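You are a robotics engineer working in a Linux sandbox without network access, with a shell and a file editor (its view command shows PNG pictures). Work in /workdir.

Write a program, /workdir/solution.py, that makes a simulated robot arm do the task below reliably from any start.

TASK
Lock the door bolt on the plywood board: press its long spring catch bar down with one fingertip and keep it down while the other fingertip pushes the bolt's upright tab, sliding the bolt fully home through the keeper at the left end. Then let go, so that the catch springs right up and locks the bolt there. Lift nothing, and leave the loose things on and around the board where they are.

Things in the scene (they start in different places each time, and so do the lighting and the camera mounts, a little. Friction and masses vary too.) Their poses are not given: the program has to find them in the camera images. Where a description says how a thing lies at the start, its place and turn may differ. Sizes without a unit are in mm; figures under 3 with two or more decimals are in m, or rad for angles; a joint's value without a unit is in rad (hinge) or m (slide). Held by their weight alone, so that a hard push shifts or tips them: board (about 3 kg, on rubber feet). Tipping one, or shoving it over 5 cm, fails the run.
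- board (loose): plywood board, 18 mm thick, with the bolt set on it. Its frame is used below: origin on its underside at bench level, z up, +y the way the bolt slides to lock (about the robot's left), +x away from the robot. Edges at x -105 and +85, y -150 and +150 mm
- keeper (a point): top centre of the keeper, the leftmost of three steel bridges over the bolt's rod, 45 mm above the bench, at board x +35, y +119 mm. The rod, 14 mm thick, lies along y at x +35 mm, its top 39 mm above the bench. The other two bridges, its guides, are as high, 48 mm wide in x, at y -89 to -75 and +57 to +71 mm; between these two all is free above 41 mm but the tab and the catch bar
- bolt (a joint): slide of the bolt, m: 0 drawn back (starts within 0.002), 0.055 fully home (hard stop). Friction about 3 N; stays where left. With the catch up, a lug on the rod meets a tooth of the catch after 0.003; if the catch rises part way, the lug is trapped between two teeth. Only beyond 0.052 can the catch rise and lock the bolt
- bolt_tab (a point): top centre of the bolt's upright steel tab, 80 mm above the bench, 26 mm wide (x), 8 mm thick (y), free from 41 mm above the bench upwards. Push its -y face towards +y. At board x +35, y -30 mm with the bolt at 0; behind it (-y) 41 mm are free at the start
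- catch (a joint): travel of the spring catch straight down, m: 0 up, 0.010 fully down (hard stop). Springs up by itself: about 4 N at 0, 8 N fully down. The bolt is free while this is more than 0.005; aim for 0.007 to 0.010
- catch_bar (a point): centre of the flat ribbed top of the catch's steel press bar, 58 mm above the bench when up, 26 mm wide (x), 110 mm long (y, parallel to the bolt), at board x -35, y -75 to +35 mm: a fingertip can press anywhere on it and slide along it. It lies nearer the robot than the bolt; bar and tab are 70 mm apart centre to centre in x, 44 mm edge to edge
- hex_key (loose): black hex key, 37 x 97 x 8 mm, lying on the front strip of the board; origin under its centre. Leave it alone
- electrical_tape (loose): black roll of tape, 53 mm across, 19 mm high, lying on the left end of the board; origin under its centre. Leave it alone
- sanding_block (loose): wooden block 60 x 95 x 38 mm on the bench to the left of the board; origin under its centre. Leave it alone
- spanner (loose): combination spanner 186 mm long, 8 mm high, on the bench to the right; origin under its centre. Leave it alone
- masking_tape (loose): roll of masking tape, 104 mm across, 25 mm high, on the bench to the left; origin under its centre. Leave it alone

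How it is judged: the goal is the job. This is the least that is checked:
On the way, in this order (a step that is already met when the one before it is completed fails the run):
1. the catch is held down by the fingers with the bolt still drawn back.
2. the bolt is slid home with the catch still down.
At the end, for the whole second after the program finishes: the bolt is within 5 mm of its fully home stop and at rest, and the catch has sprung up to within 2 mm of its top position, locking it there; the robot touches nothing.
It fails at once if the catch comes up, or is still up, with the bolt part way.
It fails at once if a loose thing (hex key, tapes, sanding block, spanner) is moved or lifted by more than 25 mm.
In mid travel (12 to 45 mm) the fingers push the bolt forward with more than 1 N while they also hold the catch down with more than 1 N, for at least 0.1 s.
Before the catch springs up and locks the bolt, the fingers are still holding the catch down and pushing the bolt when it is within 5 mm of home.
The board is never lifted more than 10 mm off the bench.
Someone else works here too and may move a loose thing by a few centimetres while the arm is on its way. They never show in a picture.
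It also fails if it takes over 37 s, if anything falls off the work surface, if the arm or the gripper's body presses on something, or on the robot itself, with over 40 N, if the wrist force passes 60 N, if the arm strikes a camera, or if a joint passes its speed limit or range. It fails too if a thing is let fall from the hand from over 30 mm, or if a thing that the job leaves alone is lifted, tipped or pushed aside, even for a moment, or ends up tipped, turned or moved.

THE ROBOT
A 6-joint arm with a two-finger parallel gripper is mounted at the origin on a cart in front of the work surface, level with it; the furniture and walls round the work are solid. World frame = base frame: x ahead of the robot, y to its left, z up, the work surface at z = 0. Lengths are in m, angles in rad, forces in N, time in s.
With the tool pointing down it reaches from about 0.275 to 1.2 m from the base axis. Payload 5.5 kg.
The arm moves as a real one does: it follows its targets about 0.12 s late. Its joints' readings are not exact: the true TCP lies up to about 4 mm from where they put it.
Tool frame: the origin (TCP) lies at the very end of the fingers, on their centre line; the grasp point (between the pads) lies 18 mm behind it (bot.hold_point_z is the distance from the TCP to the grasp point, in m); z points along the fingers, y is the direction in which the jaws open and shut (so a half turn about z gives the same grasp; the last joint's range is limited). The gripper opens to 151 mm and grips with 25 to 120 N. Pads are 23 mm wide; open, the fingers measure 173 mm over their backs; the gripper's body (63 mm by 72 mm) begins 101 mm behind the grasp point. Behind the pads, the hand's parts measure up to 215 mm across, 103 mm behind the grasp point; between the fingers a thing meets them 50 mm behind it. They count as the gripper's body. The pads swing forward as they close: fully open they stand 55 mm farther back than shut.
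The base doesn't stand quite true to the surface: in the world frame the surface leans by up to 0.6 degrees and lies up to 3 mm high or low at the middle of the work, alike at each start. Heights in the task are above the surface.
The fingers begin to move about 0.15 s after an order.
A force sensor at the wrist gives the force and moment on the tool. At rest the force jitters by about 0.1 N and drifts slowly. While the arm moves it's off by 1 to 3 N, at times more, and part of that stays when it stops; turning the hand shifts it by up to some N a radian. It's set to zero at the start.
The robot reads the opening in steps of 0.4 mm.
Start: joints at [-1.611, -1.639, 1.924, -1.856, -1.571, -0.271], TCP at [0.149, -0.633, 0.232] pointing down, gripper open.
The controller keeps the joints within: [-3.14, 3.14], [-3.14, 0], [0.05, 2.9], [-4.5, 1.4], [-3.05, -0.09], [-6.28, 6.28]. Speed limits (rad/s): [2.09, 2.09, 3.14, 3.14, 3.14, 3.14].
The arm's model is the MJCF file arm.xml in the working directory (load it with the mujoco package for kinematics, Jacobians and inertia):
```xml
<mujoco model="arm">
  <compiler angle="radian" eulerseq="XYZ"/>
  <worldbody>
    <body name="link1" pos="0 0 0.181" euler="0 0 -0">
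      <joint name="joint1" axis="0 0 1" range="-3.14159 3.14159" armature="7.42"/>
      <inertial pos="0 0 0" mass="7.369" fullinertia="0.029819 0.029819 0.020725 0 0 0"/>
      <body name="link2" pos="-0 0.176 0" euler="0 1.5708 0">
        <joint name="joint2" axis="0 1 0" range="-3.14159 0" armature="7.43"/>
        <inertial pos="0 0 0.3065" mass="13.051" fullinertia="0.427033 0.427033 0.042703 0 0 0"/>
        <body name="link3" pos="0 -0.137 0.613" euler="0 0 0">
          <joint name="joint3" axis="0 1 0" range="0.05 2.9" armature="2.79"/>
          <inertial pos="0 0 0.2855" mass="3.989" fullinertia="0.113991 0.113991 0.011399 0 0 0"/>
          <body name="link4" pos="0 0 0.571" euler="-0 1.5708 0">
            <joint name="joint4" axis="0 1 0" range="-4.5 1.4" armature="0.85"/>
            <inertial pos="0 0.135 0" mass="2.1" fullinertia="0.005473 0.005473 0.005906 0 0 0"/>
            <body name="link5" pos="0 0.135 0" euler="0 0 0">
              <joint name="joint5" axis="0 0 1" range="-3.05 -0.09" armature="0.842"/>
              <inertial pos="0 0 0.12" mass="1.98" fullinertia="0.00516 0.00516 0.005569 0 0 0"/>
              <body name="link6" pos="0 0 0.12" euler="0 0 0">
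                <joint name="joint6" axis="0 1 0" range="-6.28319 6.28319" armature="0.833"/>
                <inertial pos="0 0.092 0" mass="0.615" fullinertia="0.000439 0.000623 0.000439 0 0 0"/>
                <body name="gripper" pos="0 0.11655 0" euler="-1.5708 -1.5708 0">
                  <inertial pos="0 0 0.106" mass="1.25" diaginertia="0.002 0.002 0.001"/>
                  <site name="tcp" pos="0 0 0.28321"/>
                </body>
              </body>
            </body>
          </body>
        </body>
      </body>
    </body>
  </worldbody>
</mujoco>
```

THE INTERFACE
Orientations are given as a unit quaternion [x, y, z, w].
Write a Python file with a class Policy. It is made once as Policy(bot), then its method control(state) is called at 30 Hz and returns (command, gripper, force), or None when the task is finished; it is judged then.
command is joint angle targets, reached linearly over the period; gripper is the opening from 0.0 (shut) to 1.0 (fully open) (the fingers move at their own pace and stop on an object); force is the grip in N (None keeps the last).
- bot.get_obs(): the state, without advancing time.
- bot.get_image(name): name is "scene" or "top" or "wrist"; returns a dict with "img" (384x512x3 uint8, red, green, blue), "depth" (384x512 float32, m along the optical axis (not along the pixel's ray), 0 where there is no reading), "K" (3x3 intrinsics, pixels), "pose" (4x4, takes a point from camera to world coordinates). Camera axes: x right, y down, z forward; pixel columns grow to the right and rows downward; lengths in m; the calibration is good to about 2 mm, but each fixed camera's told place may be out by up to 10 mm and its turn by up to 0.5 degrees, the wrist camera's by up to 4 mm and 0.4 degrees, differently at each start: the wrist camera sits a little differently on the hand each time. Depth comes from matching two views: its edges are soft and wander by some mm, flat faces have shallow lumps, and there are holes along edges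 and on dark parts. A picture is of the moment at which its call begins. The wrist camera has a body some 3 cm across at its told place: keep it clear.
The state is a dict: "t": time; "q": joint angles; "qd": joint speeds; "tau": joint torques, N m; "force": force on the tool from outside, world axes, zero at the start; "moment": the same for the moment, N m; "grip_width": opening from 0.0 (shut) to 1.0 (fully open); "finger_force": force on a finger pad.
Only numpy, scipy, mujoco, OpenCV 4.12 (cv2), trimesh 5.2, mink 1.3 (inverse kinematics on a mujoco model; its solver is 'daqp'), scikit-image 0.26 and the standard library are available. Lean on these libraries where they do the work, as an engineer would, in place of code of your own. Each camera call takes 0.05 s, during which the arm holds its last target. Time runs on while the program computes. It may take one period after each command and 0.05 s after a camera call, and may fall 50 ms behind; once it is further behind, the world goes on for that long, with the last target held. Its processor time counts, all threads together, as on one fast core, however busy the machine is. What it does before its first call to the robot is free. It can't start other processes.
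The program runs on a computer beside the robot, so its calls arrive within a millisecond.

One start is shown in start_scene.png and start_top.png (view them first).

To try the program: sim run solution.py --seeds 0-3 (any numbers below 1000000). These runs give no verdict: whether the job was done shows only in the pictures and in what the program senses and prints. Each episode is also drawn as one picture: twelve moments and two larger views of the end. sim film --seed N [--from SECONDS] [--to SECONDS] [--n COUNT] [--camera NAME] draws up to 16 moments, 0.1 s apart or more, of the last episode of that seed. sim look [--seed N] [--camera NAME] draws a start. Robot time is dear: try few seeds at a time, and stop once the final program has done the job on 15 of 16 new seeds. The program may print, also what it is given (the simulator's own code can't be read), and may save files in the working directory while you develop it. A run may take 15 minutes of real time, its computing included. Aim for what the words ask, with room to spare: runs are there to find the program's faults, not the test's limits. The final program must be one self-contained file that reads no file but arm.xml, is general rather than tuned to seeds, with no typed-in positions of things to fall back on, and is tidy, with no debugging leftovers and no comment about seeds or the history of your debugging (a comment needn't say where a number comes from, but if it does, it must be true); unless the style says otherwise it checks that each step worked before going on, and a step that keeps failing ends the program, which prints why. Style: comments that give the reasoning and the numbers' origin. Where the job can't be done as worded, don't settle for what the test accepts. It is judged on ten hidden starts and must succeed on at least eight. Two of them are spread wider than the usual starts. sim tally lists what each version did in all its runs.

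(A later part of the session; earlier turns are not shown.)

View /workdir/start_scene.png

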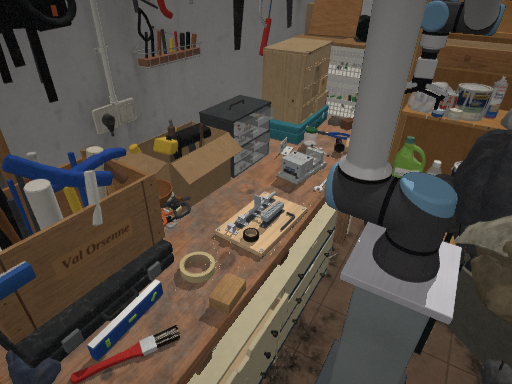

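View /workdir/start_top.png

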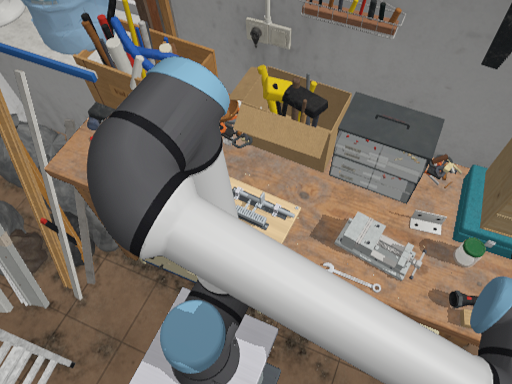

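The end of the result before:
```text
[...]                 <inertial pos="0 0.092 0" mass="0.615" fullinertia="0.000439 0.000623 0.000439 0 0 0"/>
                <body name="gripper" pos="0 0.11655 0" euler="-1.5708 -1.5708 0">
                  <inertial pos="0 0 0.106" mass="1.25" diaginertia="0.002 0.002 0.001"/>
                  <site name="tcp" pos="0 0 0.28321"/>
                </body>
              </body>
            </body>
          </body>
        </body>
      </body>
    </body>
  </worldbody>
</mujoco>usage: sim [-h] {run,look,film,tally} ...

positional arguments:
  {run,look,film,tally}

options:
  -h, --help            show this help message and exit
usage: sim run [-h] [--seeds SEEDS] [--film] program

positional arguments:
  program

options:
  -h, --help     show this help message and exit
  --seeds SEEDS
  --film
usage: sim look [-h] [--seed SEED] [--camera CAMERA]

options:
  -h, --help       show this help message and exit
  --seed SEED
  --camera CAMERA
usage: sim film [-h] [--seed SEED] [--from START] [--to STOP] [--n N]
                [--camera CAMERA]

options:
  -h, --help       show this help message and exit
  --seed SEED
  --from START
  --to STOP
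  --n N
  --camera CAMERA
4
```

```bash
cd /workdir; sim look --seed 1 --camera scene; sim look --seed 1 --camera wrist; sim look --seed 2 --camera top; ls pics; sim tally
```

```text
picture: /workdir/pics/look_1.png
picture: /workdir/pics/look_2.png
picture: /workdir/pics/look_3.png
look_1.png
look_2.png
look_3.png
no runs yet
```

View /workdir/pics/look_1.png

View /workdir/pics/look_2.png

View /workdir/pics/look_3.png

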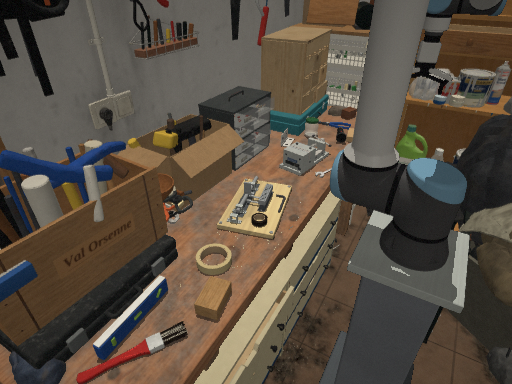

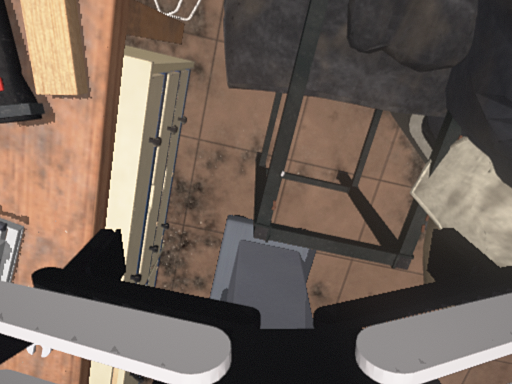

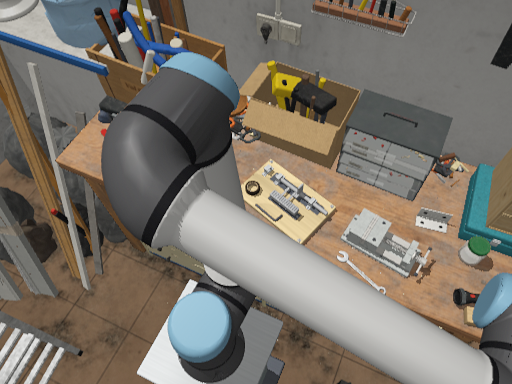

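```bash
cd /workdir; mkdir -p dev; cat > dev/probe0.py <<'E'
import numpy as np, pickle, time
class Policy:
    def __init__(s,bot): s.bot=bot
    def control(s,st):
        d={n:s.bot.get_image(n) for n in ('scene','top','wrist')}
        d['st']=st
        print(st, s.bot.hold_point_z, [a for a in dir(s.bot) if not a.startswith('_')])
        for n in ('scene','top','wrist'): print(n,d[n]['K'],d[n]['pose'])
        pickle.dump(d,open('dev/start_%d.pkl'%int(abs(d['top']['pose'][0,3])*1e6),'wb'))
        return None
E
sim run dev/probe0.py --seeds 0-0; ls dev
```

```text
seed 0: ran (1.45 s)
  peaks (forces smoothed over 0.04 s; joint_speed as a share of its limit): {'wrist_N': 0.04, 'joint_speed': 0.0}
  printed:
    {'t': 0.0, 'q': array([-1.61100776, -1.63870401,  1.92421456, -1.85629712, -1.57079959,
           -0.2710199 ]), 'qd': array([ 0.00136777, -0.00052873, -0.00254916, -0.00077435, -0.00187652,
           -0.00037338]), 'tau': array([ 8.41274860e-02, -4.12017859e+01, -4.70353401e+01, -4.50379416e+00,
           -5.66021366e-03,  1.59747516e-03]), 'force': array([0., 0., 0.]), 'moment': array([-8.10958058e-05, -1.14104390e-03,  6.90229319e-04]), 'finger_force': 0.0, 'grip_width': 1.0007957559681697} 0.018 ['PlanningError', 'get_image', 'get_obs', 'hold_point_z']
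    scene [[339.42545773   0.         252.51154998]
     [  0.         339.42545773 191.42608212]
     [  0.           0.           1.        ]] [[-0.88506663 -0.24258288  0.39725383  0.01709084]
     [-0.46502608  0.49785702 -0.73204449  0.88126961]
     [-0.02019415 -0.83264154 -0.553444    0.70838548]
     [ 0.          0.          0.          1.        ]]
    top [[409.77420357   0.         264.59435598]
     [  0.         409.77420357 191.99626556]
     [  0.           0.           1.        ]] [[ 0.43081889 -0.76272086  0.48234009 -0.12693053]
     [-0.90240661 -0.36859222  0.2231638  -0.22987124]
     [ 0.00757512 -0.53141007 -0.84708084  1.20606436]
     [ 0.          0.          0.          1.        ]]
    wrist [[378.70222722   0.         259.74498187]
     [  0.         378.70222722 189.15990069]
     [  0.           0.           1.        ]] [[-9.73205259e-01 -2.17648304e-01 -7.41669698e-02  1.79106276e-01]
     [-2.29937802e-01  9.21694948e-01  3.12421238e-01 -7.14575701e-01]
     [ 3.61368860e-04  3.21103782e-01 -9.47043943e-01  4.56220322e-01]
     [ 0.00000000e+00  0.00000000e+00  0.00000000e+00  1.00000000e+00]]
1 run
probe0.py
start_126930.pkl
```

```bash
cd /workdir; cat > dev/u.py <<'E'
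import numpy as np,pickle,cv2
def cloud(im):
    d=im['depth'];K=im['K'];v,u=np.mgrid[:d.shape[0],:d.shape[1]]
    P=np.stack([(u-K[0,2])/K[0,0]*d,(v-K[1,2])/K[1,1]*d,d],-1)
    return P@im['pose'][:3,:3].T+im['pose'][:3,3], d>0
def ortho(ims,x0,x1,y0,y1,res,z0,z1,r=1):
    H=int((x1-x0)/res);W=int((y1-y0)/res)
    c=np.zeros((H,W,3),np.uint8);h=np.zeros((H,W,3),np.uint8)
    Ps=[];Cs=[]
    for im in ims:
        P,ok=cloud(im);Ps.append(P[ok]);Cs.append(im['img'][ok])
    P=np.concatenate(Ps);C=np.concatenate(Cs);o=np.argsort(P[:,2]);P=P[o];C=C[o]
    k=P[:,2]<z1+.3;P=P[k];C=C[k]
    J=cv2.applyColorMap((np.clip((P[:,2]-z0)/(z1-z0),0,1)*255).astype(np.uint8)[:,None],cv2.COLORMAP_TURBO)[:,0]
    for a in range(r):
      for b in range(r):
        i=((x1-P[:,0])/res).astype(int)+a;j=((y1-P[:,1])/res).astype(int)+b;k=(i>=0)&(i<H)&(j>=0)&(j<W)
        c[i[k],j[k]]=C[k][:,::-1];h[i[k],j[k]]=J[k]
    return c,h
E
cat > dev/v0.py <<'E'
from u import *
import glob,mujoco
d=pickle.load(open(glob.glob('dev/start_*')[0],'rb'))
c,h=ortho([d['scene'],d['top']],-.2,1.2,-1.2,1.0,.0025,-.02,.4,2)
cv2.imwrite('pics/o.png',np.vstack([c,h]))
m=mujoco.MjModel.from_xml_path('arm.xml');D=mujoco.MjData(m);D.qpos[:]=d['st']['q'];mujoco.mj_forward(m,D)
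T=np.eye(4);T[:3,:3]=D.site_xmat[0].reshape(3,3);T[:3,3]=D.site_xpos[0];print(T);print(np.linalg.inv(T)@d['wrist']['pose'])
E
python dev/v0.py
```

View /workdir/pics/o.png

```text
[[ 2.28768208e-01 -9.73480923e-01 -6.14588189e-06  1.48680032e-01]
 [-9.73480923e-01 -2.28768208e-01  1.63806229e-05 -6.32772982e-01]
 [-1.73522063e-05  2.23553301e-06 -1.00000000e+00  2.32002573e-01]
 [ 0.00000000e+00  0.00000000e+00  0.00000000e+00  1.00000000e+00]]
[[ 1.20163429e-03 -9.47049033e-01 -3.21086727e-01  8.65900523e-02]
 [ 9.99999214e-01  1.02268753e-03  7.25966184e-04 -1.09050053e-02]
 [-3.59154180e-04 -3.21087347e-01  9.47049517e-01 -2.24219276e-01]
 [ 0.00000000e+00  0.00000000e+00  0.00000000e+00  1.00000000e+00]]
```

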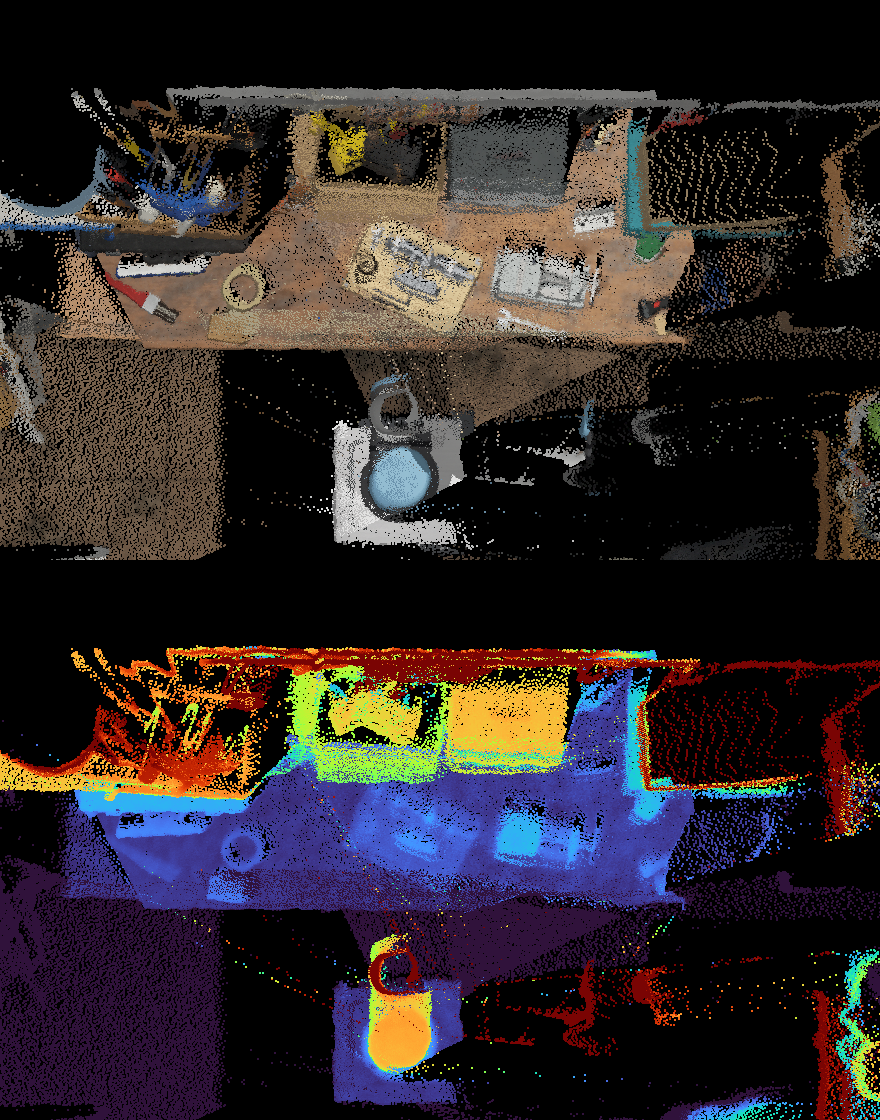

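```bash
cd /workdir; cat > dev/probe1.py <<'E'
import numpy as np, pickle, mujoco, mink
from scipy.spatial.transform import Rotation as Rot
class Policy:
    def __init__(s,bot):
        s.m=mujoco.MjModel.from_xml_path('arm.xml');s.c=mink.Configuration(s.m);s.task=mink.FrameTask('tcp','site',1.,1.)
        s.bot=bot;s.g=s.run();s.grip=.39
    def ik(s,p,yaw):
        x=np.array([-np.sin(yaw),np.cos(yaw),0]);z=np.array([0,0,-1.]);R=np.c_[x,np.cross(z,x),z]
        s.task.set_target(mink.SE3.from_rotation_and_translation(mink.SO3.from_matrix(R),np.array(p)))
        q=s.q.copy()
        if abs(q[0]+1.6)<.1: q[0]=-.35;q[5]=-1.9
        s.c.update(q)
        for i in range(30): s.c.integrate_inplace(mink.solve_ik(s.c,[s.task],1.,'daqp',damping=1e-4),1.)
        return s.c.q.copy()
    def go(s,p,yaw,T):
        q0=s.q;q1=s.ik(p,yaw);print(q1);n=int(T*30)
        for i in range(1,n+1):
            u=i/n;s.q=q0+(q1-q0)*u**3*(10-15*u+6*u*u);yield
        for i in range(12): yield
    def snap(s,names=('wrist',)):
        d={n:s.bot.get_image(n) for n in names};d['st']=s.bot.get_obs();s.log.append(d)
    def run(s):
        s.q=s.st['q'].copy();s.log=[]
        s.snap(('scene','top','wrist'))
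        yield from s.go([.5,-.06,.25],0,3);s.snap(('scene','top','wrist'))
        yield from s.go([.5,-.06,.17],-.43,1.2);s.snap()
        yield from s.go([.49,-.08,.11],-.43,1.2);s.snap(('scene','top','wrist'))
        for g in (0,.2,.39,.6):
            s.grip=g
            for i in range(35): yield
            s.snap();print(s.st['grip_width'])
        pickle.dump(s.log,open('dev/p1.pkl','wb'))
    def control(s,st):
        s.st=st
        try: next(s.g)
        except StopIteration: return None
        return s.q,s.grip,40
E
sim run dev/probe1.py --seeds 0-0
cat > dev/v1.py <<'E'
from u import *
L=pickle.load(open('dev/p1.pkl','rb'))
rows=[]
for d in L[1:4]:
    im=d['wrist'];P,ok=cloud(im)
    h=cv2.applyColorMap((np.clip((P[...,2]+.01)/.12,0,1)*255).astype(np.uint8),cv2.COLORMAP_TURBO);h[~ok]=0
    rows.append(np.hstack([im['img'][...,::-1],h]))
cv2.imwrite('pics/o.png',np.vstack(rows))
E
python dev/v1.py
```

View /workdir/pics/o.png

```text
seed 0: ran (13.27 s)
  peaks (forces smoothed over 0.04 s; joint_speed as a share of its limit): {'wrist_N': 0.98, 'joint_speed': 0.35}
  printed:
    [-0.47222259 -1.91726017  2.10721566 -1.76075589 -1.570798   -2.04301524]
    [-0.47222296 -1.87517026  2.22566795 -1.9212977  -1.57079648 -1.61301561]
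    [-0.51990156 -1.83847421  2.31597232 -2.04829812 -1.57079666 -1.66069422]
    -0.0
    0.19913793103448277
    0.39061671087533156
    0.5999668435013263
seed 0 drawn, picture: /workdir/pics/film_2_0.png
1 run
```

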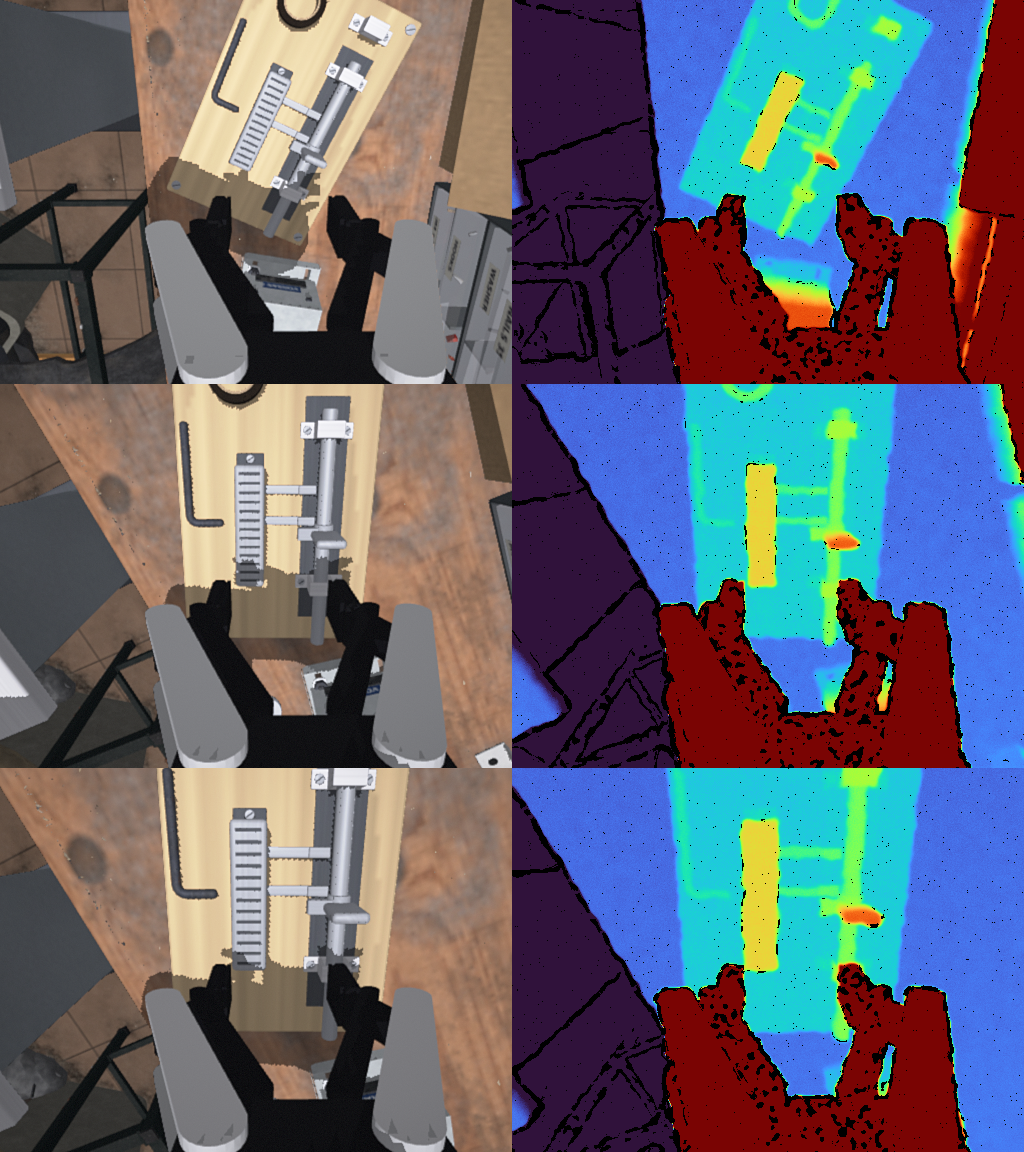

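```bash
cd /workdir; cat > dev/v2.py <<'E'
from u import *
import mujoco
L=pickle.load(open('dev/p1.pkl','rb'))
m=mujoco.MjModel.from_xml_path('arm.xml');D=mujoco.MjData(m)
def fk(q):
    D.qpos[:]=q;mujoco.mj_kinematics(m,D);T=np.eye(4);T[:3,:3]=D.site_xmat[0].reshape(3,3);T[:3,3]=D.site_xpos[0];return T
rows=[]
for d in L[4:8]:
    im=d['wrist'];P,ok=cloud(im);T=fk(d['st']['q']);Q=(P[ok]-T[:3,3])@T[:3,:3]*1000
    Q=Q[Q[:,2]<15]
    c=np.full((360,600,3),255,np.uint8)
    for x,y,z in Q[Q[:,2]>-100]:
        cv2.circle(c,(int(200+y*3),int(310+z*3)),1,(0,0,0),-1);cv2.circle(c,(int(500+x*3),int(310+z*3)),1,(200,0,0),-1)
    cv2.line(c,(0,310),(600,310),(0,0,255));cv2.line(c,(200,0),(200,360),(0,0,255));cv2.line(c,(500,0),(500,360),(0,0,255))
    crop=cv2.resize(im['img'][170:290,170:370,::-1],None,fx=3,fy=3,interpolation=cv2.INTER_NEAREST)
    rows.append(np.hstack([c,(255*(crop/255.)**.5).astype(np.uint8)]))
    print(d['st']['grip_width']*151,np.round(np.percentile(Q[:,2],[99.9,100]),1))
cv2.imwrite('pics/o.png',np.vstack(rows))
c,h=ortho([L[3]['wrist']],.38,.62,-.16,.12,.0005,0,.09,2)
c2,h2=ortho([L[0]['scene'],L[0]['top']],.38,.62,-.16,.12,.0005,0,.09,6)
c3,h3=ortho([L[1]['wrist']],.38,.62,-.16,.12,.0005,0,.09,3)
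cv2.imwrite('pics/o2.png',np.vstack([np.hstack([c,h]),np.hstack([c3,h3]),np.hstack([c2,h2])]))
E
python dev/v2.py
```

View /workdir/pics/o.png

View /workdir/pics/o2.png

View /workdir/pics/film_2_0.png

```text
0.0 [ 9.  14.4]
30.069827586206898 [11.9 14.9]
58.98312334217506 [ 7.8 14.9]
90.59499336870027 [ 1.8 14.9]
```

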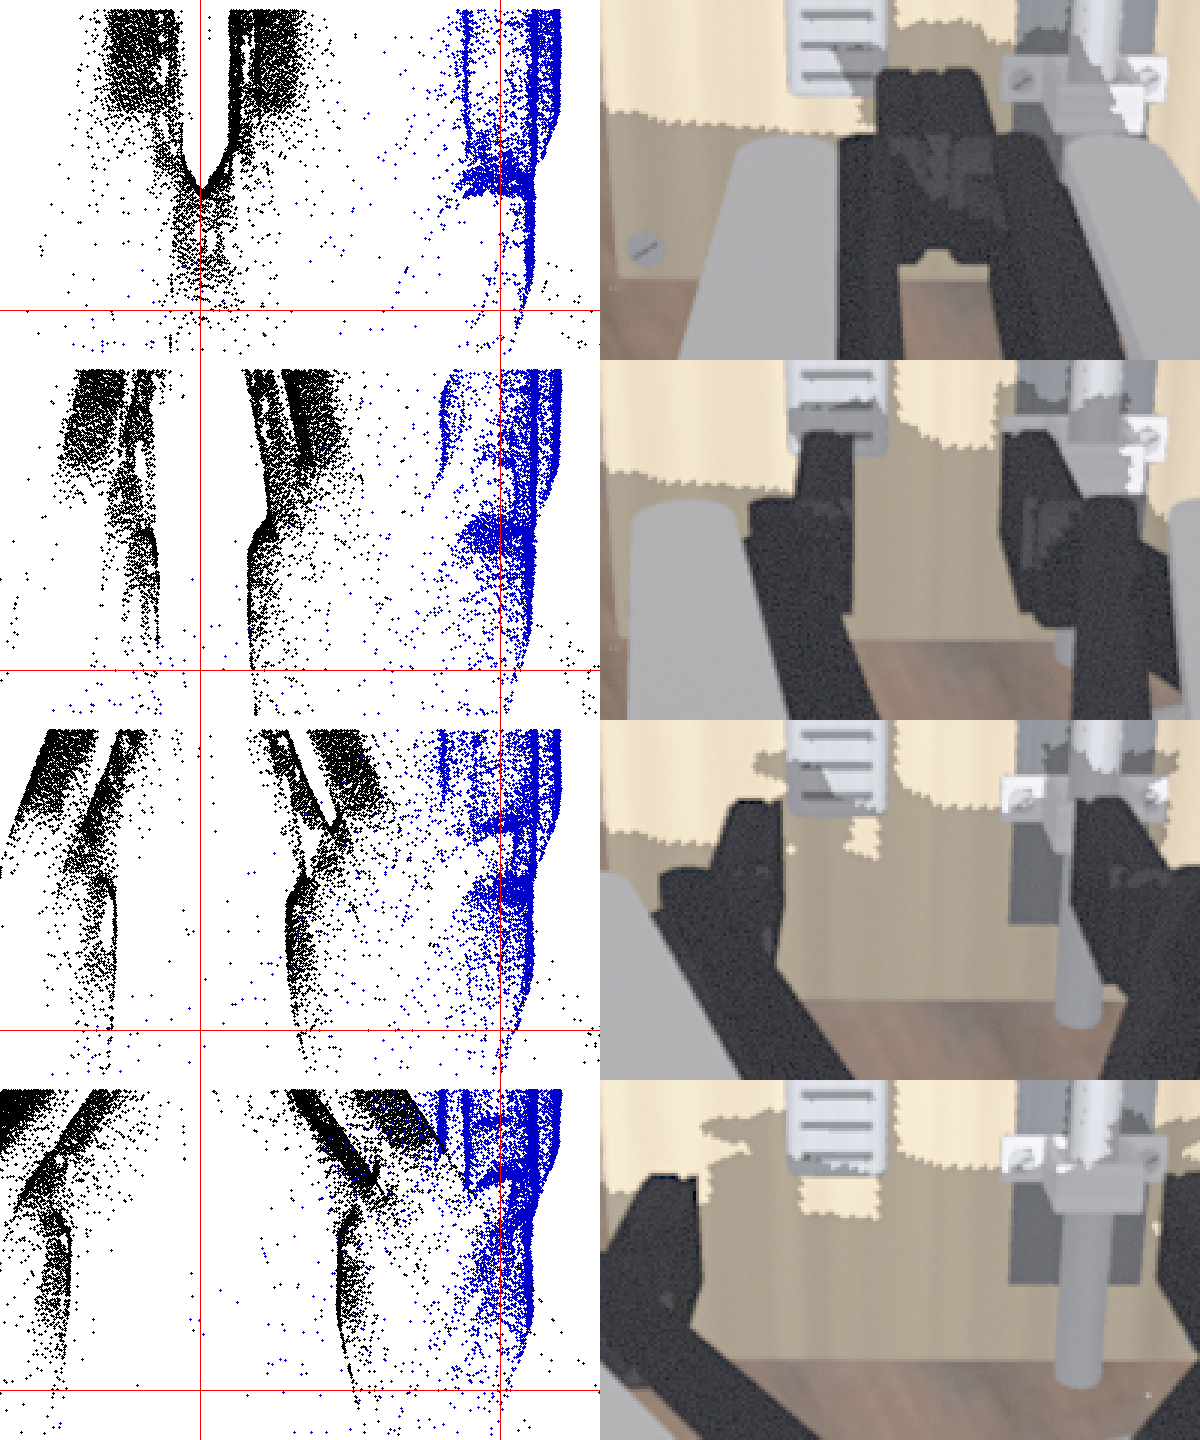

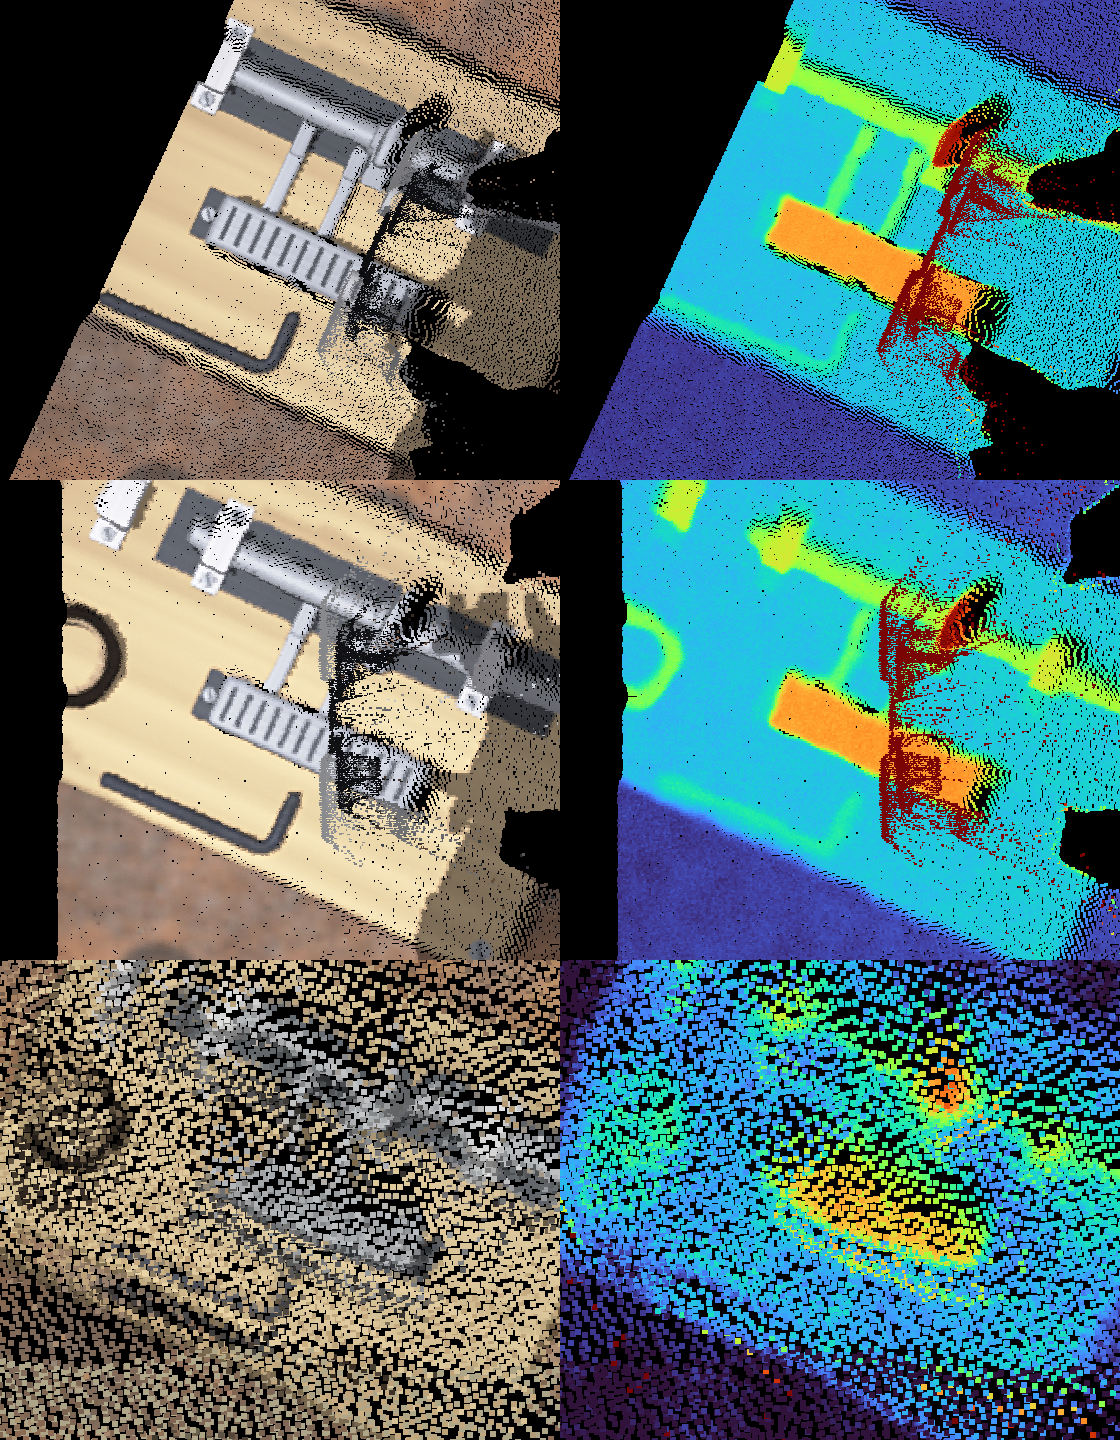

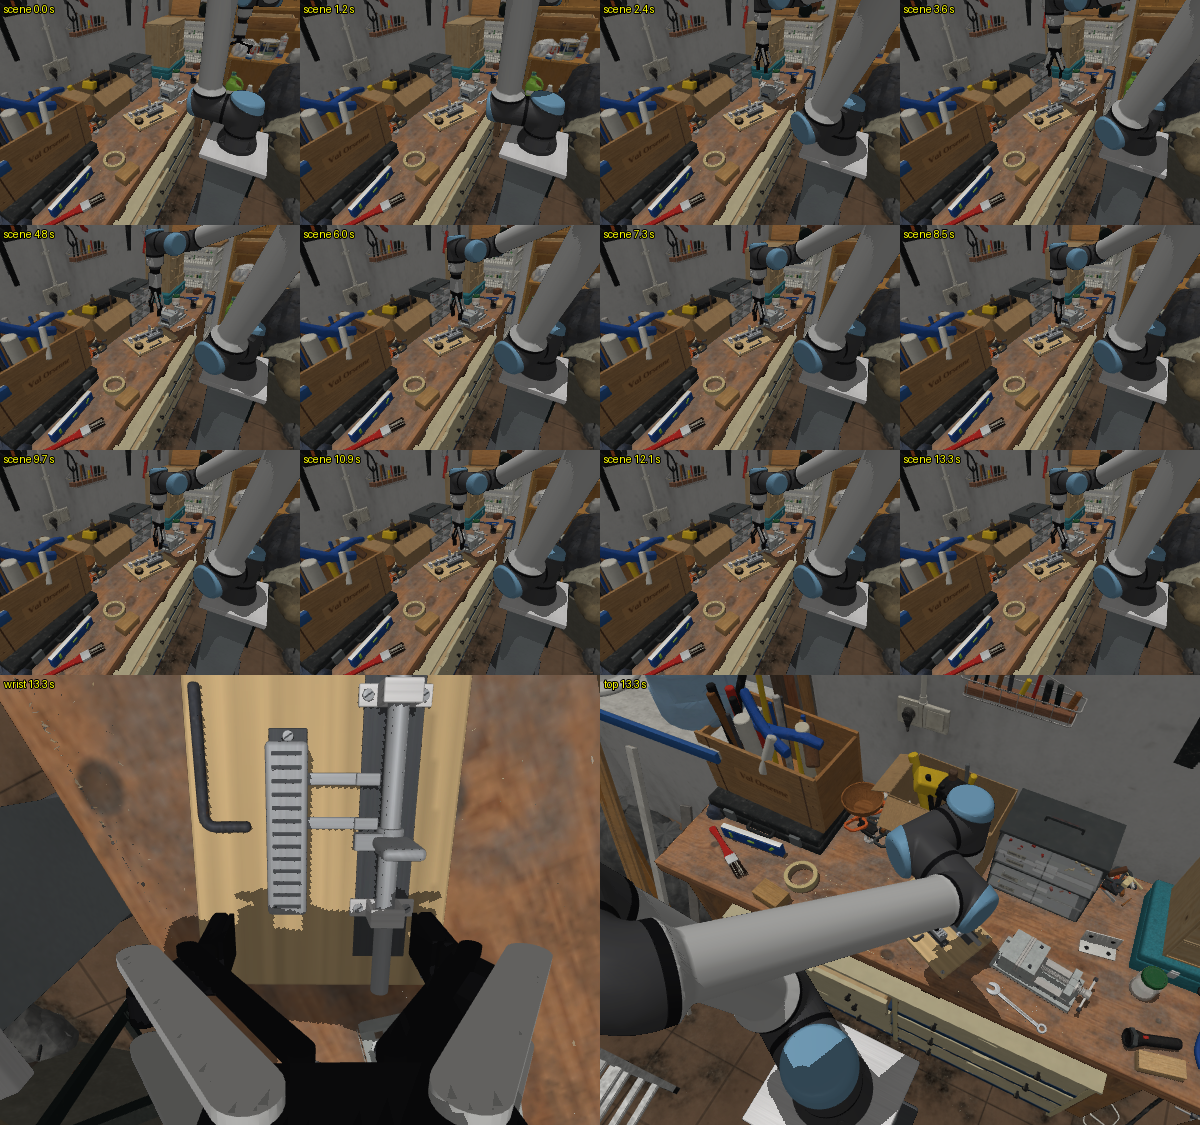

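```bash
cd /workdir; cat > solution.py <<'E'
"""Lock the door bolt: one fingertip holds the catch down while the other slides the bolt home.

The bar and the tab lie 70 mm apart across the board. With the hand pointing down and its
fingertips that far apart, the near one lands on the bar and the far one just behind the tab,
so one straight stroke along the board does both jobs.

The fixed cameras find the board roughly and the wrist camera finds it finely. The wrist camera
also reads the catch and the bolt, each against another part of the board in the same picture,
which cancels the errors in the camera's mount and the joints' readings. The wrist force guards
every move near the board and tells when the bolt meets its stop.

Units are m, rad, N and s. Board coordinates are those of the task description.
"""
from dataclasses import dataclass

import cv2
import mink
import mujoco
import numpy as np

DT = 1 / 30

# The board, from the task description.
BOARD_X, BOARD_Y, BOARD_TOP = (-0.105, 0.085), (-0.150, 0.150), 0.018
BAR_X, BAR_Y, BAR_TOP, BAR_WIDTH = -0.035, (-0.075, 0.035), 0.058, 0.026
ROD_X, ROD_TOP = 0.035, 0.039
TAB_Y, TAB_TOP, TAB_THICKNESS = -0.030, 0.080, 0.008
BOLT_HOME = 0.055

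# The hand, from the task description.
MAX_OPENING = 0.151
PAD_HALF_WIDTH = 0.0115
FINGER_THICKNESS = (0.173 - MAX_OPENING) / 2
OPENING = ROD_X - BAR_X - FINGER_THICKNESS  # one fingertip mid bar, the other mid tab
GRIP_FORCE = 60.0                           # nothing is gripped; mid range
# The pads swing on an arc that takes them 55 mm back when fully open. The same arc gives how
# far the fingertips stand behind the TCP at OPENING (about 6 mm).
_ARC = ((MAX_OPENING / 2) ** 2 + 0.055 ** 2) / (2 * 0.055)
TIP_SETBACK = _ARC - np.sqrt(_ARC ** 2 - (OPENING / 2) ** 2)

# Places of the point midway between the fingertips, in board coordinates.
SURVEY_TIP = np.array([0.0, -0.090, 0.210])  # the camera sees the whole bolt ahead of the pads
HOVER_Z = TAB_TOP + 0.020                    # above everything on the board
TAB_GAP = 0.010       # pad to tab on the way down; the camera's mount may be out by 4 mm + 0.4 deg
CATCH_AIM = 0.0085    # middle of the 7 to 10 mm asked for
CATCH_TOLERANCE = 0.0007

# Forces, as changes from a reading taken at rest.
FREE_LIMIT = 8.0      # on moves that should touch nothing; the sensor errs by 3 N or so in motion
PRESS_LIMIT = 15.0    # the spring gives 8 N at most, so more is a hard stop or an obstacle
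HELD_FORCE = 2.5      # the spring gives 4 N or more whenever the catch is held
SLIDE_LIMIT = 22.0    # 3 N for the bolt plus the drag of a rubber pad pressing with 8 N, and a margin
STOP_RISE = 4.0       # above the sliding force: the bolt is on its stop

ATTEMPTS = 3


class StepFailed(Exception):
    """A step did not work; the message says why."""


# ---------------------------------------------------------------------------- perception

@dataclass
class Board:
    """Pose of the board: world position of its origin and its turn about the vertical."""
    origin: np.ndarray
    yaw: float

    @property
    def rotation(self):
        c, s = np.cos(self.yaw), np.sin(self.yaw)
        return np.array([[c, -s, 0.0], [s, c, 0.0], [0.0, 0.0, 1.0]])

    def to_world(self, points):
        return np.asarray(points) @ self.rotation.T + self.origin

    def to_local(self, points):
        return (points - self.origin) @ self.rotation


def within(values, low, high):
    return (values > low) & (values < high)


def point_cloud(image):
    """World point of every pixel, NaN where there is no depth."""
    depth = np.where(image["depth"] > 0, image["depth"], np.nan)
    K, pose = image["K"], image["pose"]
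    v, u = np.indices(depth.shape)
    rays = np.dstack([(u - K[0, 2]) / K[0, 0], (v - K[1, 2]) / K[1, 1], np.ones(depth.shape)])
    return (rays * depth[..., None]) @ pose[:3, :3].T + pose[:3, 3]


def level_plane(points, low, high):
    """Fit z = a x + b y + c to the fullest near-level surface between two heights."""
    points = points[within(points[:, 2], low, high)][::4]
    if len(points) < 200:
        raise StepFailed("no level surface in view where one was expected")
    counts, edges = np.histogram(points[:, 2], bins=np.arange(low, high, 0.003))
    plane = np.array([0.0, 0.0, edges[counts.argmax()] + 0.0015])
    design = np.c_[points[:, :2], np.ones(len(points))]
    for band in (0.006, 0.004, 0.003):
        near = np.abs(points[:, 2] - design @ plane) < band
        plane = np.linalg.lstsq(design[near], points[near, 2], rcond=None)[0]
    return plane


def height_above(plane, points):
    return points[..., 2] - points[..., :2] @ plane[:2] - plane[2]


def find_board(images):
    """Rough pose of the board, by matching its relief to the fixed cameras' depth.

    Heights are sorted into four layers (bench, plywood, rod, bar) and the board's own layers
    are correlated with them at every place and turn. Hidden cells count for nothing.
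    """
    cell = 0.005
    corner, shape = np.array([0.1, -0.9]), (200, 360)  # what the arm can reach ahead of it
    layer_edges = [-0.010, 0.009, 0.029, 0.046, 0.070]
    total, count = np.zeros(shape), np.zeros(shape)
    for image in images:
        points = point_cloud(image).reshape(-1, 3)
        index = (points[:, :2] - corner) / cell
        keep = within(index, 0, shape).all(axis=1) & within(points[:, 2], -0.05, 0.12)
        points, index = points[keep], tuple(index[keep].astype(int).T)
        # Heights above the bench as this camera sees it: its told place may be 10 mm out.
        np.add.at(total, index, height_above(level_plane(points, -0.025, 0.025), points))
        np.add.at(count, index, 1)
    layer = np.digitize(total / np.maximum(count, 1), layer_edges) - 1
    seen = [np.where(count > 0, np.where(layer == k, 1, -0.5), 0).astype(np.float32)
            for k in range(4)]

    half = 42  # cells: the board's half diagonal and a rim of bench
    grid = np.dstack([*(np.indices((2 * half + 1,) * 2) - half) * cell, np.zeros((2 * half + 1,) * 2)])
    best_score, best = -np.inf, None
    for yaw in np.radians(np.arange(-80, 81, 4)):  # +y is "about the robot's left"
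        x, y, _ = np.moveaxis(Board(np.zeros(3), yaw).to_local(grid), -1, 0)
        plywood = within(x, *BOARD_X) & within(y, *BOARD_Y)
        rim = (within(x, BOARD_X[0] - 0.025, BOARD_X[1] + 0.025)
               & within(y, BOARD_Y[0] - 0.025, BOARD_Y[1] + 0.025))
        rod = (np.abs(x - ROD_X) < 0.008) & within(y, -0.089, 0.125)
        bar = (np.abs(x - BAR_X) < BAR_WIDTH / 2) & within(y, *BAR_Y)
        parts = [(rim & ~plywood, 1.0), (plywood & ~rod & ~bar, 2.0), (rod, 0.5), (bar, 1.0)]
        score = sum(cv2.matchTemplate(s, np.float32(mask * weight / mask.sum()), cv2.TM_CCORR)
                    for s, (mask, weight) in zip(seen, parts)) / sum(w for _, w in parts)
        if score.max() > best_score:
            place = corner + (np.array(np.unravel_index(score.argmax(), score.shape)) + half + 0.5) * cell
            best_score, best = score.max(), Board(np.append(place, 0.0), yaw)
    print("DBG coarse", best_score, best)
    if best_score < 0.25:  # a perfect match scores 1 and bare bench less than 0
        raise StepFailed("the fixed cameras do not show the board")
    return best


class WristView:
    """One wrist picture, without the fingers, with heights measured from the plywood's top."""

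    def __init__(self, image, tool_pose, board):
        self.points = point_cloud(image)
        ahead = (self.points - tool_pose[:3, 3]) @ tool_pose[:3, 0]
        self.points[~(ahead > PAD_HALF_WIDTH + 0.002)] = np.nan
        x, y, _ = np.moveaxis(board.to_local(self.points), -1, 0)
        on_board = within(x, *BOARD_X) & within(y, *BOARD_Y)
        # The band holds the plywood but not the bench, given the camera's and the bench's errors.
        top = board.origin[2] + BOARD_TOP
        self.plane = level_plane(self.points[on_board], top - 0.011, top + 0.014)
        self.height = height_above(self.plane, self.points) + BOARD_TOP

    def locate(self, guess):
        """Pose of the board from the bar and the rod; needs 60 mm of the bar in view."""
        bar = self._bar_top()
        axis = np.linalg.eigh(np.cov(bar[:, :2].T))[1][:, 1]
        axis *= np.sign(axis @ guess.rotation[:2, 1])
        board = self._anchored(bar, np.arctan2(-axis[0], axis[1]))
        for _ in range(2):
            # The rod is parallel to the bar and longer, so the two together give a better turn.
            local = board.to_local(self.points)
            rod = local[(np.abs(local[..., 0] - ROD_X) < 0.012) & within(local[..., 1], -0.075, 0.085)
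                        & within(self.height, ROD_TOP - 0.004, ROD_TOP + 0.002)]
            if len(rod) < 200:
                raise StepFailed("the bolt's rod is not beside the bar")
            both = np.vstack([part - part.mean(axis=0) for part in (rod, board.to_local(bar))])
            slope = both[:, 0] @ both[:, 1] / (both[:, 1] @ both[:, 1])
            board = self._anchored(bar, board.yaw - np.arctan(slope))
        return board

    def _bar_top(self):
        """Points on the bar's top: the one flat strip of its width, at its height up or down."""
        mask = within(self.height, BAR_TOP - 0.015, BAR_TOP + 0.005).astype(np.uint8)
        mask = cv2.morphologyEx(mask, cv2.MORPH_OPEN, np.ones((3, 3), np.uint8))
        _, labels, stats, _ = cv2.connectedComponentsWithStats(mask)
        for label in np.flatnonzero(stats[1:, cv2.CC_STAT_AREA] > 500) + 1:
            points, heights = self.points[labels == label], self.height[labels == label]
            top = points[np.abs(heights - np.median(heights)) < 0.0025]
            width, length = sorted(cv2.minAreaRect(np.float32(top[:, :2] * 1000))[1])
            if 20 < width < 34 and 60 < length < 120:
                return top
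        raise StepFailed("the wrist camera does not show the catch bar")

    def _anchored(self, bar, yaw):
        """The pose with this turn that fits the bar's centre line and its +y end."""
        turned = Board(np.zeros(3), yaw)
        local = turned.to_local(bar)
        origin = turned.to_world([np.median(local[:, 0]) - BAR_X,
                                  np.percentile(local[:, 1], 99.5) - BAR_Y[1], 0.0])
        origin[2] = origin[:2] @ self.plane[:2] + self.plane[2] - BOARD_TOP
        return Board(origin, yaw)

    def catch_and_bolt(self, board):
        """Travel of the catch and of the bolt."""
        x, y, _ = np.moveaxis(board.to_local(self.points), -1, 0)
        bar = ((np.abs(x - BAR_X) < 0.008) & within(y, BAR_Y[0], BAR_Y[1] + 0.020)
               & within(self.height, BAR_TOP - 0.015, BAR_TOP + 0.005))
        # The camera looks back at the tab's +y face; below the rounded top edge it is clean.
        face = ((np.abs(x - ROD_X) < 0.008) & within(y, TAB_Y - 0.015, TAB_Y + BOLT_HOME + 0.020)
                & within(self.height, 0.055, TAB_TOP - 0.008))
        if bar.sum() < 50 or face.sum() < 15:
            raise StepFailed("the wrist camera does not show the bar and the tab")
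        bar_top = np.median(self.height[bar])
        bar_end = np.percentile(y[bar & (np.abs(self.height - bar_top) < 0.0025)], 99.5)
        bolt = np.median(y[face]) - bar_end + BAR_Y[1] - (TAB_Y + TAB_THICKNESS / 2)
        print("DBG read catch %.2f bolt %.2f barend %.2f n %d %d" % (1e3*(BAR_TOP - bar_top), 1e3*bolt, 1e3*bar_end, bar.sum(), face.sum()))
        return BAR_TOP - bar_top, bolt


# ---------------------------------------------------------------------------- kinematics

class Kinematics:
    def __init__(self):
        self.config = mink.Configuration(mujoco.MjModel.from_xml_path("arm.xml"))
        self.task = mink.FrameTask("tcp", "site", position_cost=1.0, orientation_cost=1.0)

    def tool_pose(self, q):
        self.config.update(q)
        return self.config.get_transform_frame_to_world("tcp", "site").as_matrix()

    def joints(self, tip, yaw, q):
        """Joints near q that put the fingertips at tip, pointing down, camera towards board +y."""
        c, s = np.cos(yaw), np.sin(yaw)
        rotation = mink.SO3.from_matrix(np.array([[-s, c, 0.0], [c, s, 0.0], [0.0, 0.0, -1.0]]))
        self.task.set_target(mink.SE3.from_rotation_and_translation(rotation, tip - [0, 0, TIP_SETBACK]))
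        self.config.update(q)
        for _ in range(50):
            if np.linalg.norm(self.task.compute_error(self.config)) < 1e-5:
                return self.config.q.copy()
            step = mink.solve_ik(self.config, [self.task], 1.0, "daqp", damping=1e-4)
            # Short steps keep the solution on the arm's present branch.
            self.config.integrate_inplace(step, min(1.0, 0.3 / np.abs(step).max()))
        raise StepFailed("the board is out of reach")


def smooth_steps(duration):
    """Shares of the way, one a period, on a minimum-jerk curve (peak speed 1.875 x the mean)."""
    u = np.linspace(0, 1, int(np.ceil(duration / DT)) + 1)[1:]
    return u ** 3 * (10 - 15 * u + 6 * u ** 2)


# ---------------------------------------------------------------------------- the job

class Policy:
    """Each step is a generator that yields once a control period, having set self.q."""

    def __init__(self, bot):
        self.kinematics = Kinematics()
        self.bot = bot
        self.state = bot.get_obs()
        self.q = np.array(self.state["q"])  # commanded joints
        self.tip, self.yaw = None, None     # commanded fingertips (world) and turn of the hand
        self.board = None
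        self.zero_force = np.zeros(3)
        self.job = self.run()

    def control(self, state):
        self.state = state
        try:
            next(self.job)
        except StopIteration:
            return None
        except StepFailed as reason:
            print(f"Stopped: {reason}")
            return None
        return self.q, OPENING / MAX_OPENING, GRIP_FORCE

    def run(self):
        yield from self.retry(self.survey)
        yield from self.retry(self.lock)
        print("The bolt is home and the catch has locked it.")

    def retry(self, step):
        for attempt in range(1, ATTEMPTS + 1):
            try:
                return (yield from step())
            except StepFailed as reason:
                if self.tip is not None:
                    yield from self.let_go()
                if attempt == ATTEMPTS:
                    raise
                print(f"Trying again: {reason}")

    # ---- steps

    def survey(self):
        """Find the board with the fixed cameras, go above it and confirm it from the wrist."""
        self.board = find_board([self.bot.get_image(name) for name in ("scene", "top")])
        tip = self.board.to_world(SURVEY_TIP)
        # Swinging in joint space keeps the hand at about its starting height, above the clutter.
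        start, goal = self.q, self.kinematics.joints(tip, self.board.yaw, self.q)
        for share in smooth_steps(max(1.0, np.abs(goal - start).max() / 0.65)):  # 1.2 rad/s at most
            self.q = start + share * (goal - start)
            yield
        self.tip, self.yaw = tip, self.board.yaw
        yield from self.settle()
        self.board = self.look().locate(self.board)

    def lock(self):
        bolt = yield from self.line_up()
        yield from self.press_catch()
        yield from self.slide_bolt(bolt)
        yield from self.let_go()
        view = self.look()
        catch, bolt = view.catch_and_bolt(self.board)
        if catch > 0.002 or bolt < BOLT_HOME - 0.004:
            raise StepFailed(f"not locked: catch {catch * 1000:.1f} mm down, bolt at {bolt * 1000:.1f} mm")

    def line_up(self):
        """Hover behind the tab until a fresh look agrees, as someone may have moved the board."""
        for _ in range(4):
            view = self.look()
            self.board = view.locate(self.board)
            _, bolt = view.catch_and_bolt(self.board)
            hover = np.array([0.0, self.touch_y(bolt) - TAB_GAP, HOVER_Z])
            print("DBG lineup", self.state["t"], self.board, (self.local_tip() - hover)*1000)
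            if np.linalg.norm(self.local_tip() - hover) < 0.002 and abs(self.yaw - self.board.yaw) < 0.02:
                return bolt
            yield from self.move(hover, speed=0.10)
            yield from self.settle()
        raise StepFailed("the board does not stay in one place")

    def press_catch(self):
        """Lower the hand until the camera sees the catch at CATCH_AIM and the wrist feels it."""
        self.zero_force = np.array(self.state["force"])
        x, y, _ = self.local_tip()
        # Heights are known to about 5 mm, so this first goal is short of the catch's hard stop.
        if not (yield from self.move([x, y, BAR_TOP + 0.006], 0.04, lambda f: np.linalg.norm(f) > PRESS_LIMIT)):
            raise StepFailed("the fingers met something above the bar")
        depth = 0.009
        for _ in range(5):
            goal = self.local_tip() - [0, 0, depth]
            yield from self.move(goal, 0.010, lambda f: np.linalg.norm(f) > PRESS_LIMIT)
            yield from self.settle()
            view = self.look()
            seen = view.locate(self.board)
            if np.linalg.norm((seen.origin - self.board.origin)[:2]) > 0.004:
                raise StepFailed("the board moved while the hand came down")
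            catch, _ = view.catch_and_bolt(seen)
            print("DBG press", self.local_tip()*1000, self.force(), seen)
            if abs(catch - CATCH_AIM) < CATCH_TOLERANCE and self.force()[2] > HELD_FORCE:
                return
            if catch < CATCH_AIM and self.force()[2] > PRESS_LIMIT:
                raise StepFailed("the catch is blocked")
            depth = CATCH_AIM - catch
        raise StepFailed("the catch does not go down with the finger")

    def slide_bolt(self, bolt):
        """Push the tab along the board, at the height that holds the catch, on to the stop."""
        x, _, z = self.local_tip()
        # The brisk part ends 8 mm early, more than the error in where the tab is.
        goal = [x, self.touch_y(BOLT_HOME - 0.008), z]
        if not (yield from self.move(goal, 0.020, lambda f: -f[1] > SLIDE_LIMIT)):
            raise StepFailed("the bolt jams")
        yield from self.settle()
        catch, bolt = self.look().catch_and_bolt(self.board)
        for _ in range(ATTEMPTS):
            sliding = -self.force()[1]
            # Creeping keeps the force small during the 0.12 s the arm takes to stop.
            goal = self.local_tip() + [0, BOLT_HOME - bolt + 0.003, catch - CATCH_AIM]
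            stopped = not (yield from self.move(goal, 0.004, lambda f: -f[1] > sliding + STOP_RISE))
            yield from self.settle()
            catch, bolt = self.look().catch_and_bolt(self.board)
            print("DBG slide", stopped, sliding, self.force())
            if stopped and bolt > BOLT_HOME - 0.002:
                return
        raise StepFailed(f"the bolt stays at {bolt * 1000:.1f} mm")

    def let_go(self):
        """Ease off the tab, so that the pad does not drag on it, and rise clear of the board."""
        x, y, z = self.local_tip()
        if z < HOVER_Z - 0.005:
            yield from self.move([x, y - 0.004, z], 0.015)
            yield from self.move([x, y - 0.004, BAR_TOP + 0.006], 0.025)
        yield from self.move([x, self.touch_y(0.0) - TAB_GAP, SURVEY_TIP[2]] if z > HOVER_Z - 0.005 else [x, y - 0.004, HOVER_Z + 0.02], 0.08)
        yield from self.settle()

    # ---- helpers

    @staticmethod
    def touch_y(bolt):
        """Board y of the fingertips when the pad's edge touches the tab."""
        return TAB_Y + bolt - TAB_THICKNESS / 2 - PAD_HALF_WIDTH

    def local_tip(self):
        return self.board.to_local(self.tip)

    def force(self):
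        """Force on the hand since the last zeroing, in board axes."""
        return (self.state["force"] - self.zero_force) @ self.board.rotation

    def look(self):
        image = self.bot.get_image("wrist")
        return WristView(image, self.kinematics.tool_pose(self.state["q"]), self.board)

    def settle(self):
        """Wait out the arm's lag, 0.12 s, three times over."""
        for _ in range(round(0.36 / DT)):
            yield

    def move(self, goal, speed, stop_if=None):
        """Go straight to a goal in board coordinates, turning square to the board.

        speed is the mean speed. Returns False if stop_if(force) ended the move early.
        """
        start, start_yaw = self.tip, self.yaw
        way, turn = self.board.to_world(goal) - start, self.board.yaw - start_yaw
        for share in smooth_steps(max(0.3, np.linalg.norm(way) / speed, abs(turn) / 0.5)):
            if stop_if is not None and stop_if(self.force()):
                return False
            self.tip, self.yaw = start + share * way, start_yaw + share * turn
            self.q = self.kinematics.joints(self.tip, self.yaw, self.q)
            yield
        return True
E
cat > dev/t1.py <<'E'
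import sys,time;sys.path.insert(0,'.')
from u import *
from solution import *
L=pickle.load(open('dev/p1.pkl','rb'));k=Kinematics()
t=time.time();b=find_board([L[0]['scene'],L[0]['top']]);print(time.time()-t)
find_board([L[0]['scene']]);find_board([L[0]['top']]);find_board([L[1]['scene'],L[1]['top']])
for y in (-1.3,-.6,0,.6,1.3): print(k.joints(b.to_world(SURVEY_TIP),y,L[0]['st']['q']))
for d in L[1:]:
    T=k.tool_pose(d['st']['q']);print((np.linalg.inv(T)@d['wrist']['pose'])[:3,3]*1000)
    t=time.time();v=WristView(d['wrist'],T,b);c=v.locate(b);v.catch_and_bolt(c);print(c,v.plane,time.time()-t)
E
python dev/t1.py
```

```text
DBG coarse 0.5663948 Board(origin=array([ 0.5325, -0.0375,  0.    ]), yaw=np.float64(-0.4188790204786391))
0.21538901329040527
DBG coarse 0.3998338 Board(origin=array([ 0.5175, -0.0325,  0.    ]), yaw=np.float64(-0.4188790204786391))
DBG coarse 0.57523084 Board(origin=array([ 0.5375, -0.0375,  0.    ]), yaw=np.float64(-0.4188790204786391))
DBG coarse 0.5586 Board(origin=array([ 0.5325, -0.0375,  0.    ]), yaw=np.float64(-0.4188790204786391))
[-0.58495693 -1.88338654  2.16780503 -1.85521939 -1.57079392 -0.85574958]
[-0.58495633 -1.88338622  2.16780462 -1.8552184  -1.57079627 -1.55574898]
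[-0.58495731 -1.88339389  2.16781055 -1.85521766 -1.57079887 -2.15574963]
[-0.58495545 -1.88338639  2.16780528 -1.8552212  -1.57079974  3.52743722]
[-0.58495547 -1.88338666  2.16780595 -1.8552241  -1.57079982  2.82743719]
[  86.58505711  -10.90093536 -224.20745234]
Traceback (most recent call last):
  File "/workdir/dev/t1.py", line 10, in <module>
    t=time.time();v=WristView(d['wrist'],T,b);c=v.locate(b);v.catch_and_bolt(c);print(c,v.plane,time.time()-t)
                                                            ~~~~~~~~~~~~~~~~^^^
  File "/workdir/solution.py", line 220, in catch_and_bolt
    raise StepFailed("the wrist camera does not show the bar and the tab")
solution.StepFailed: the wrist camera does not show the bar and the tab
```

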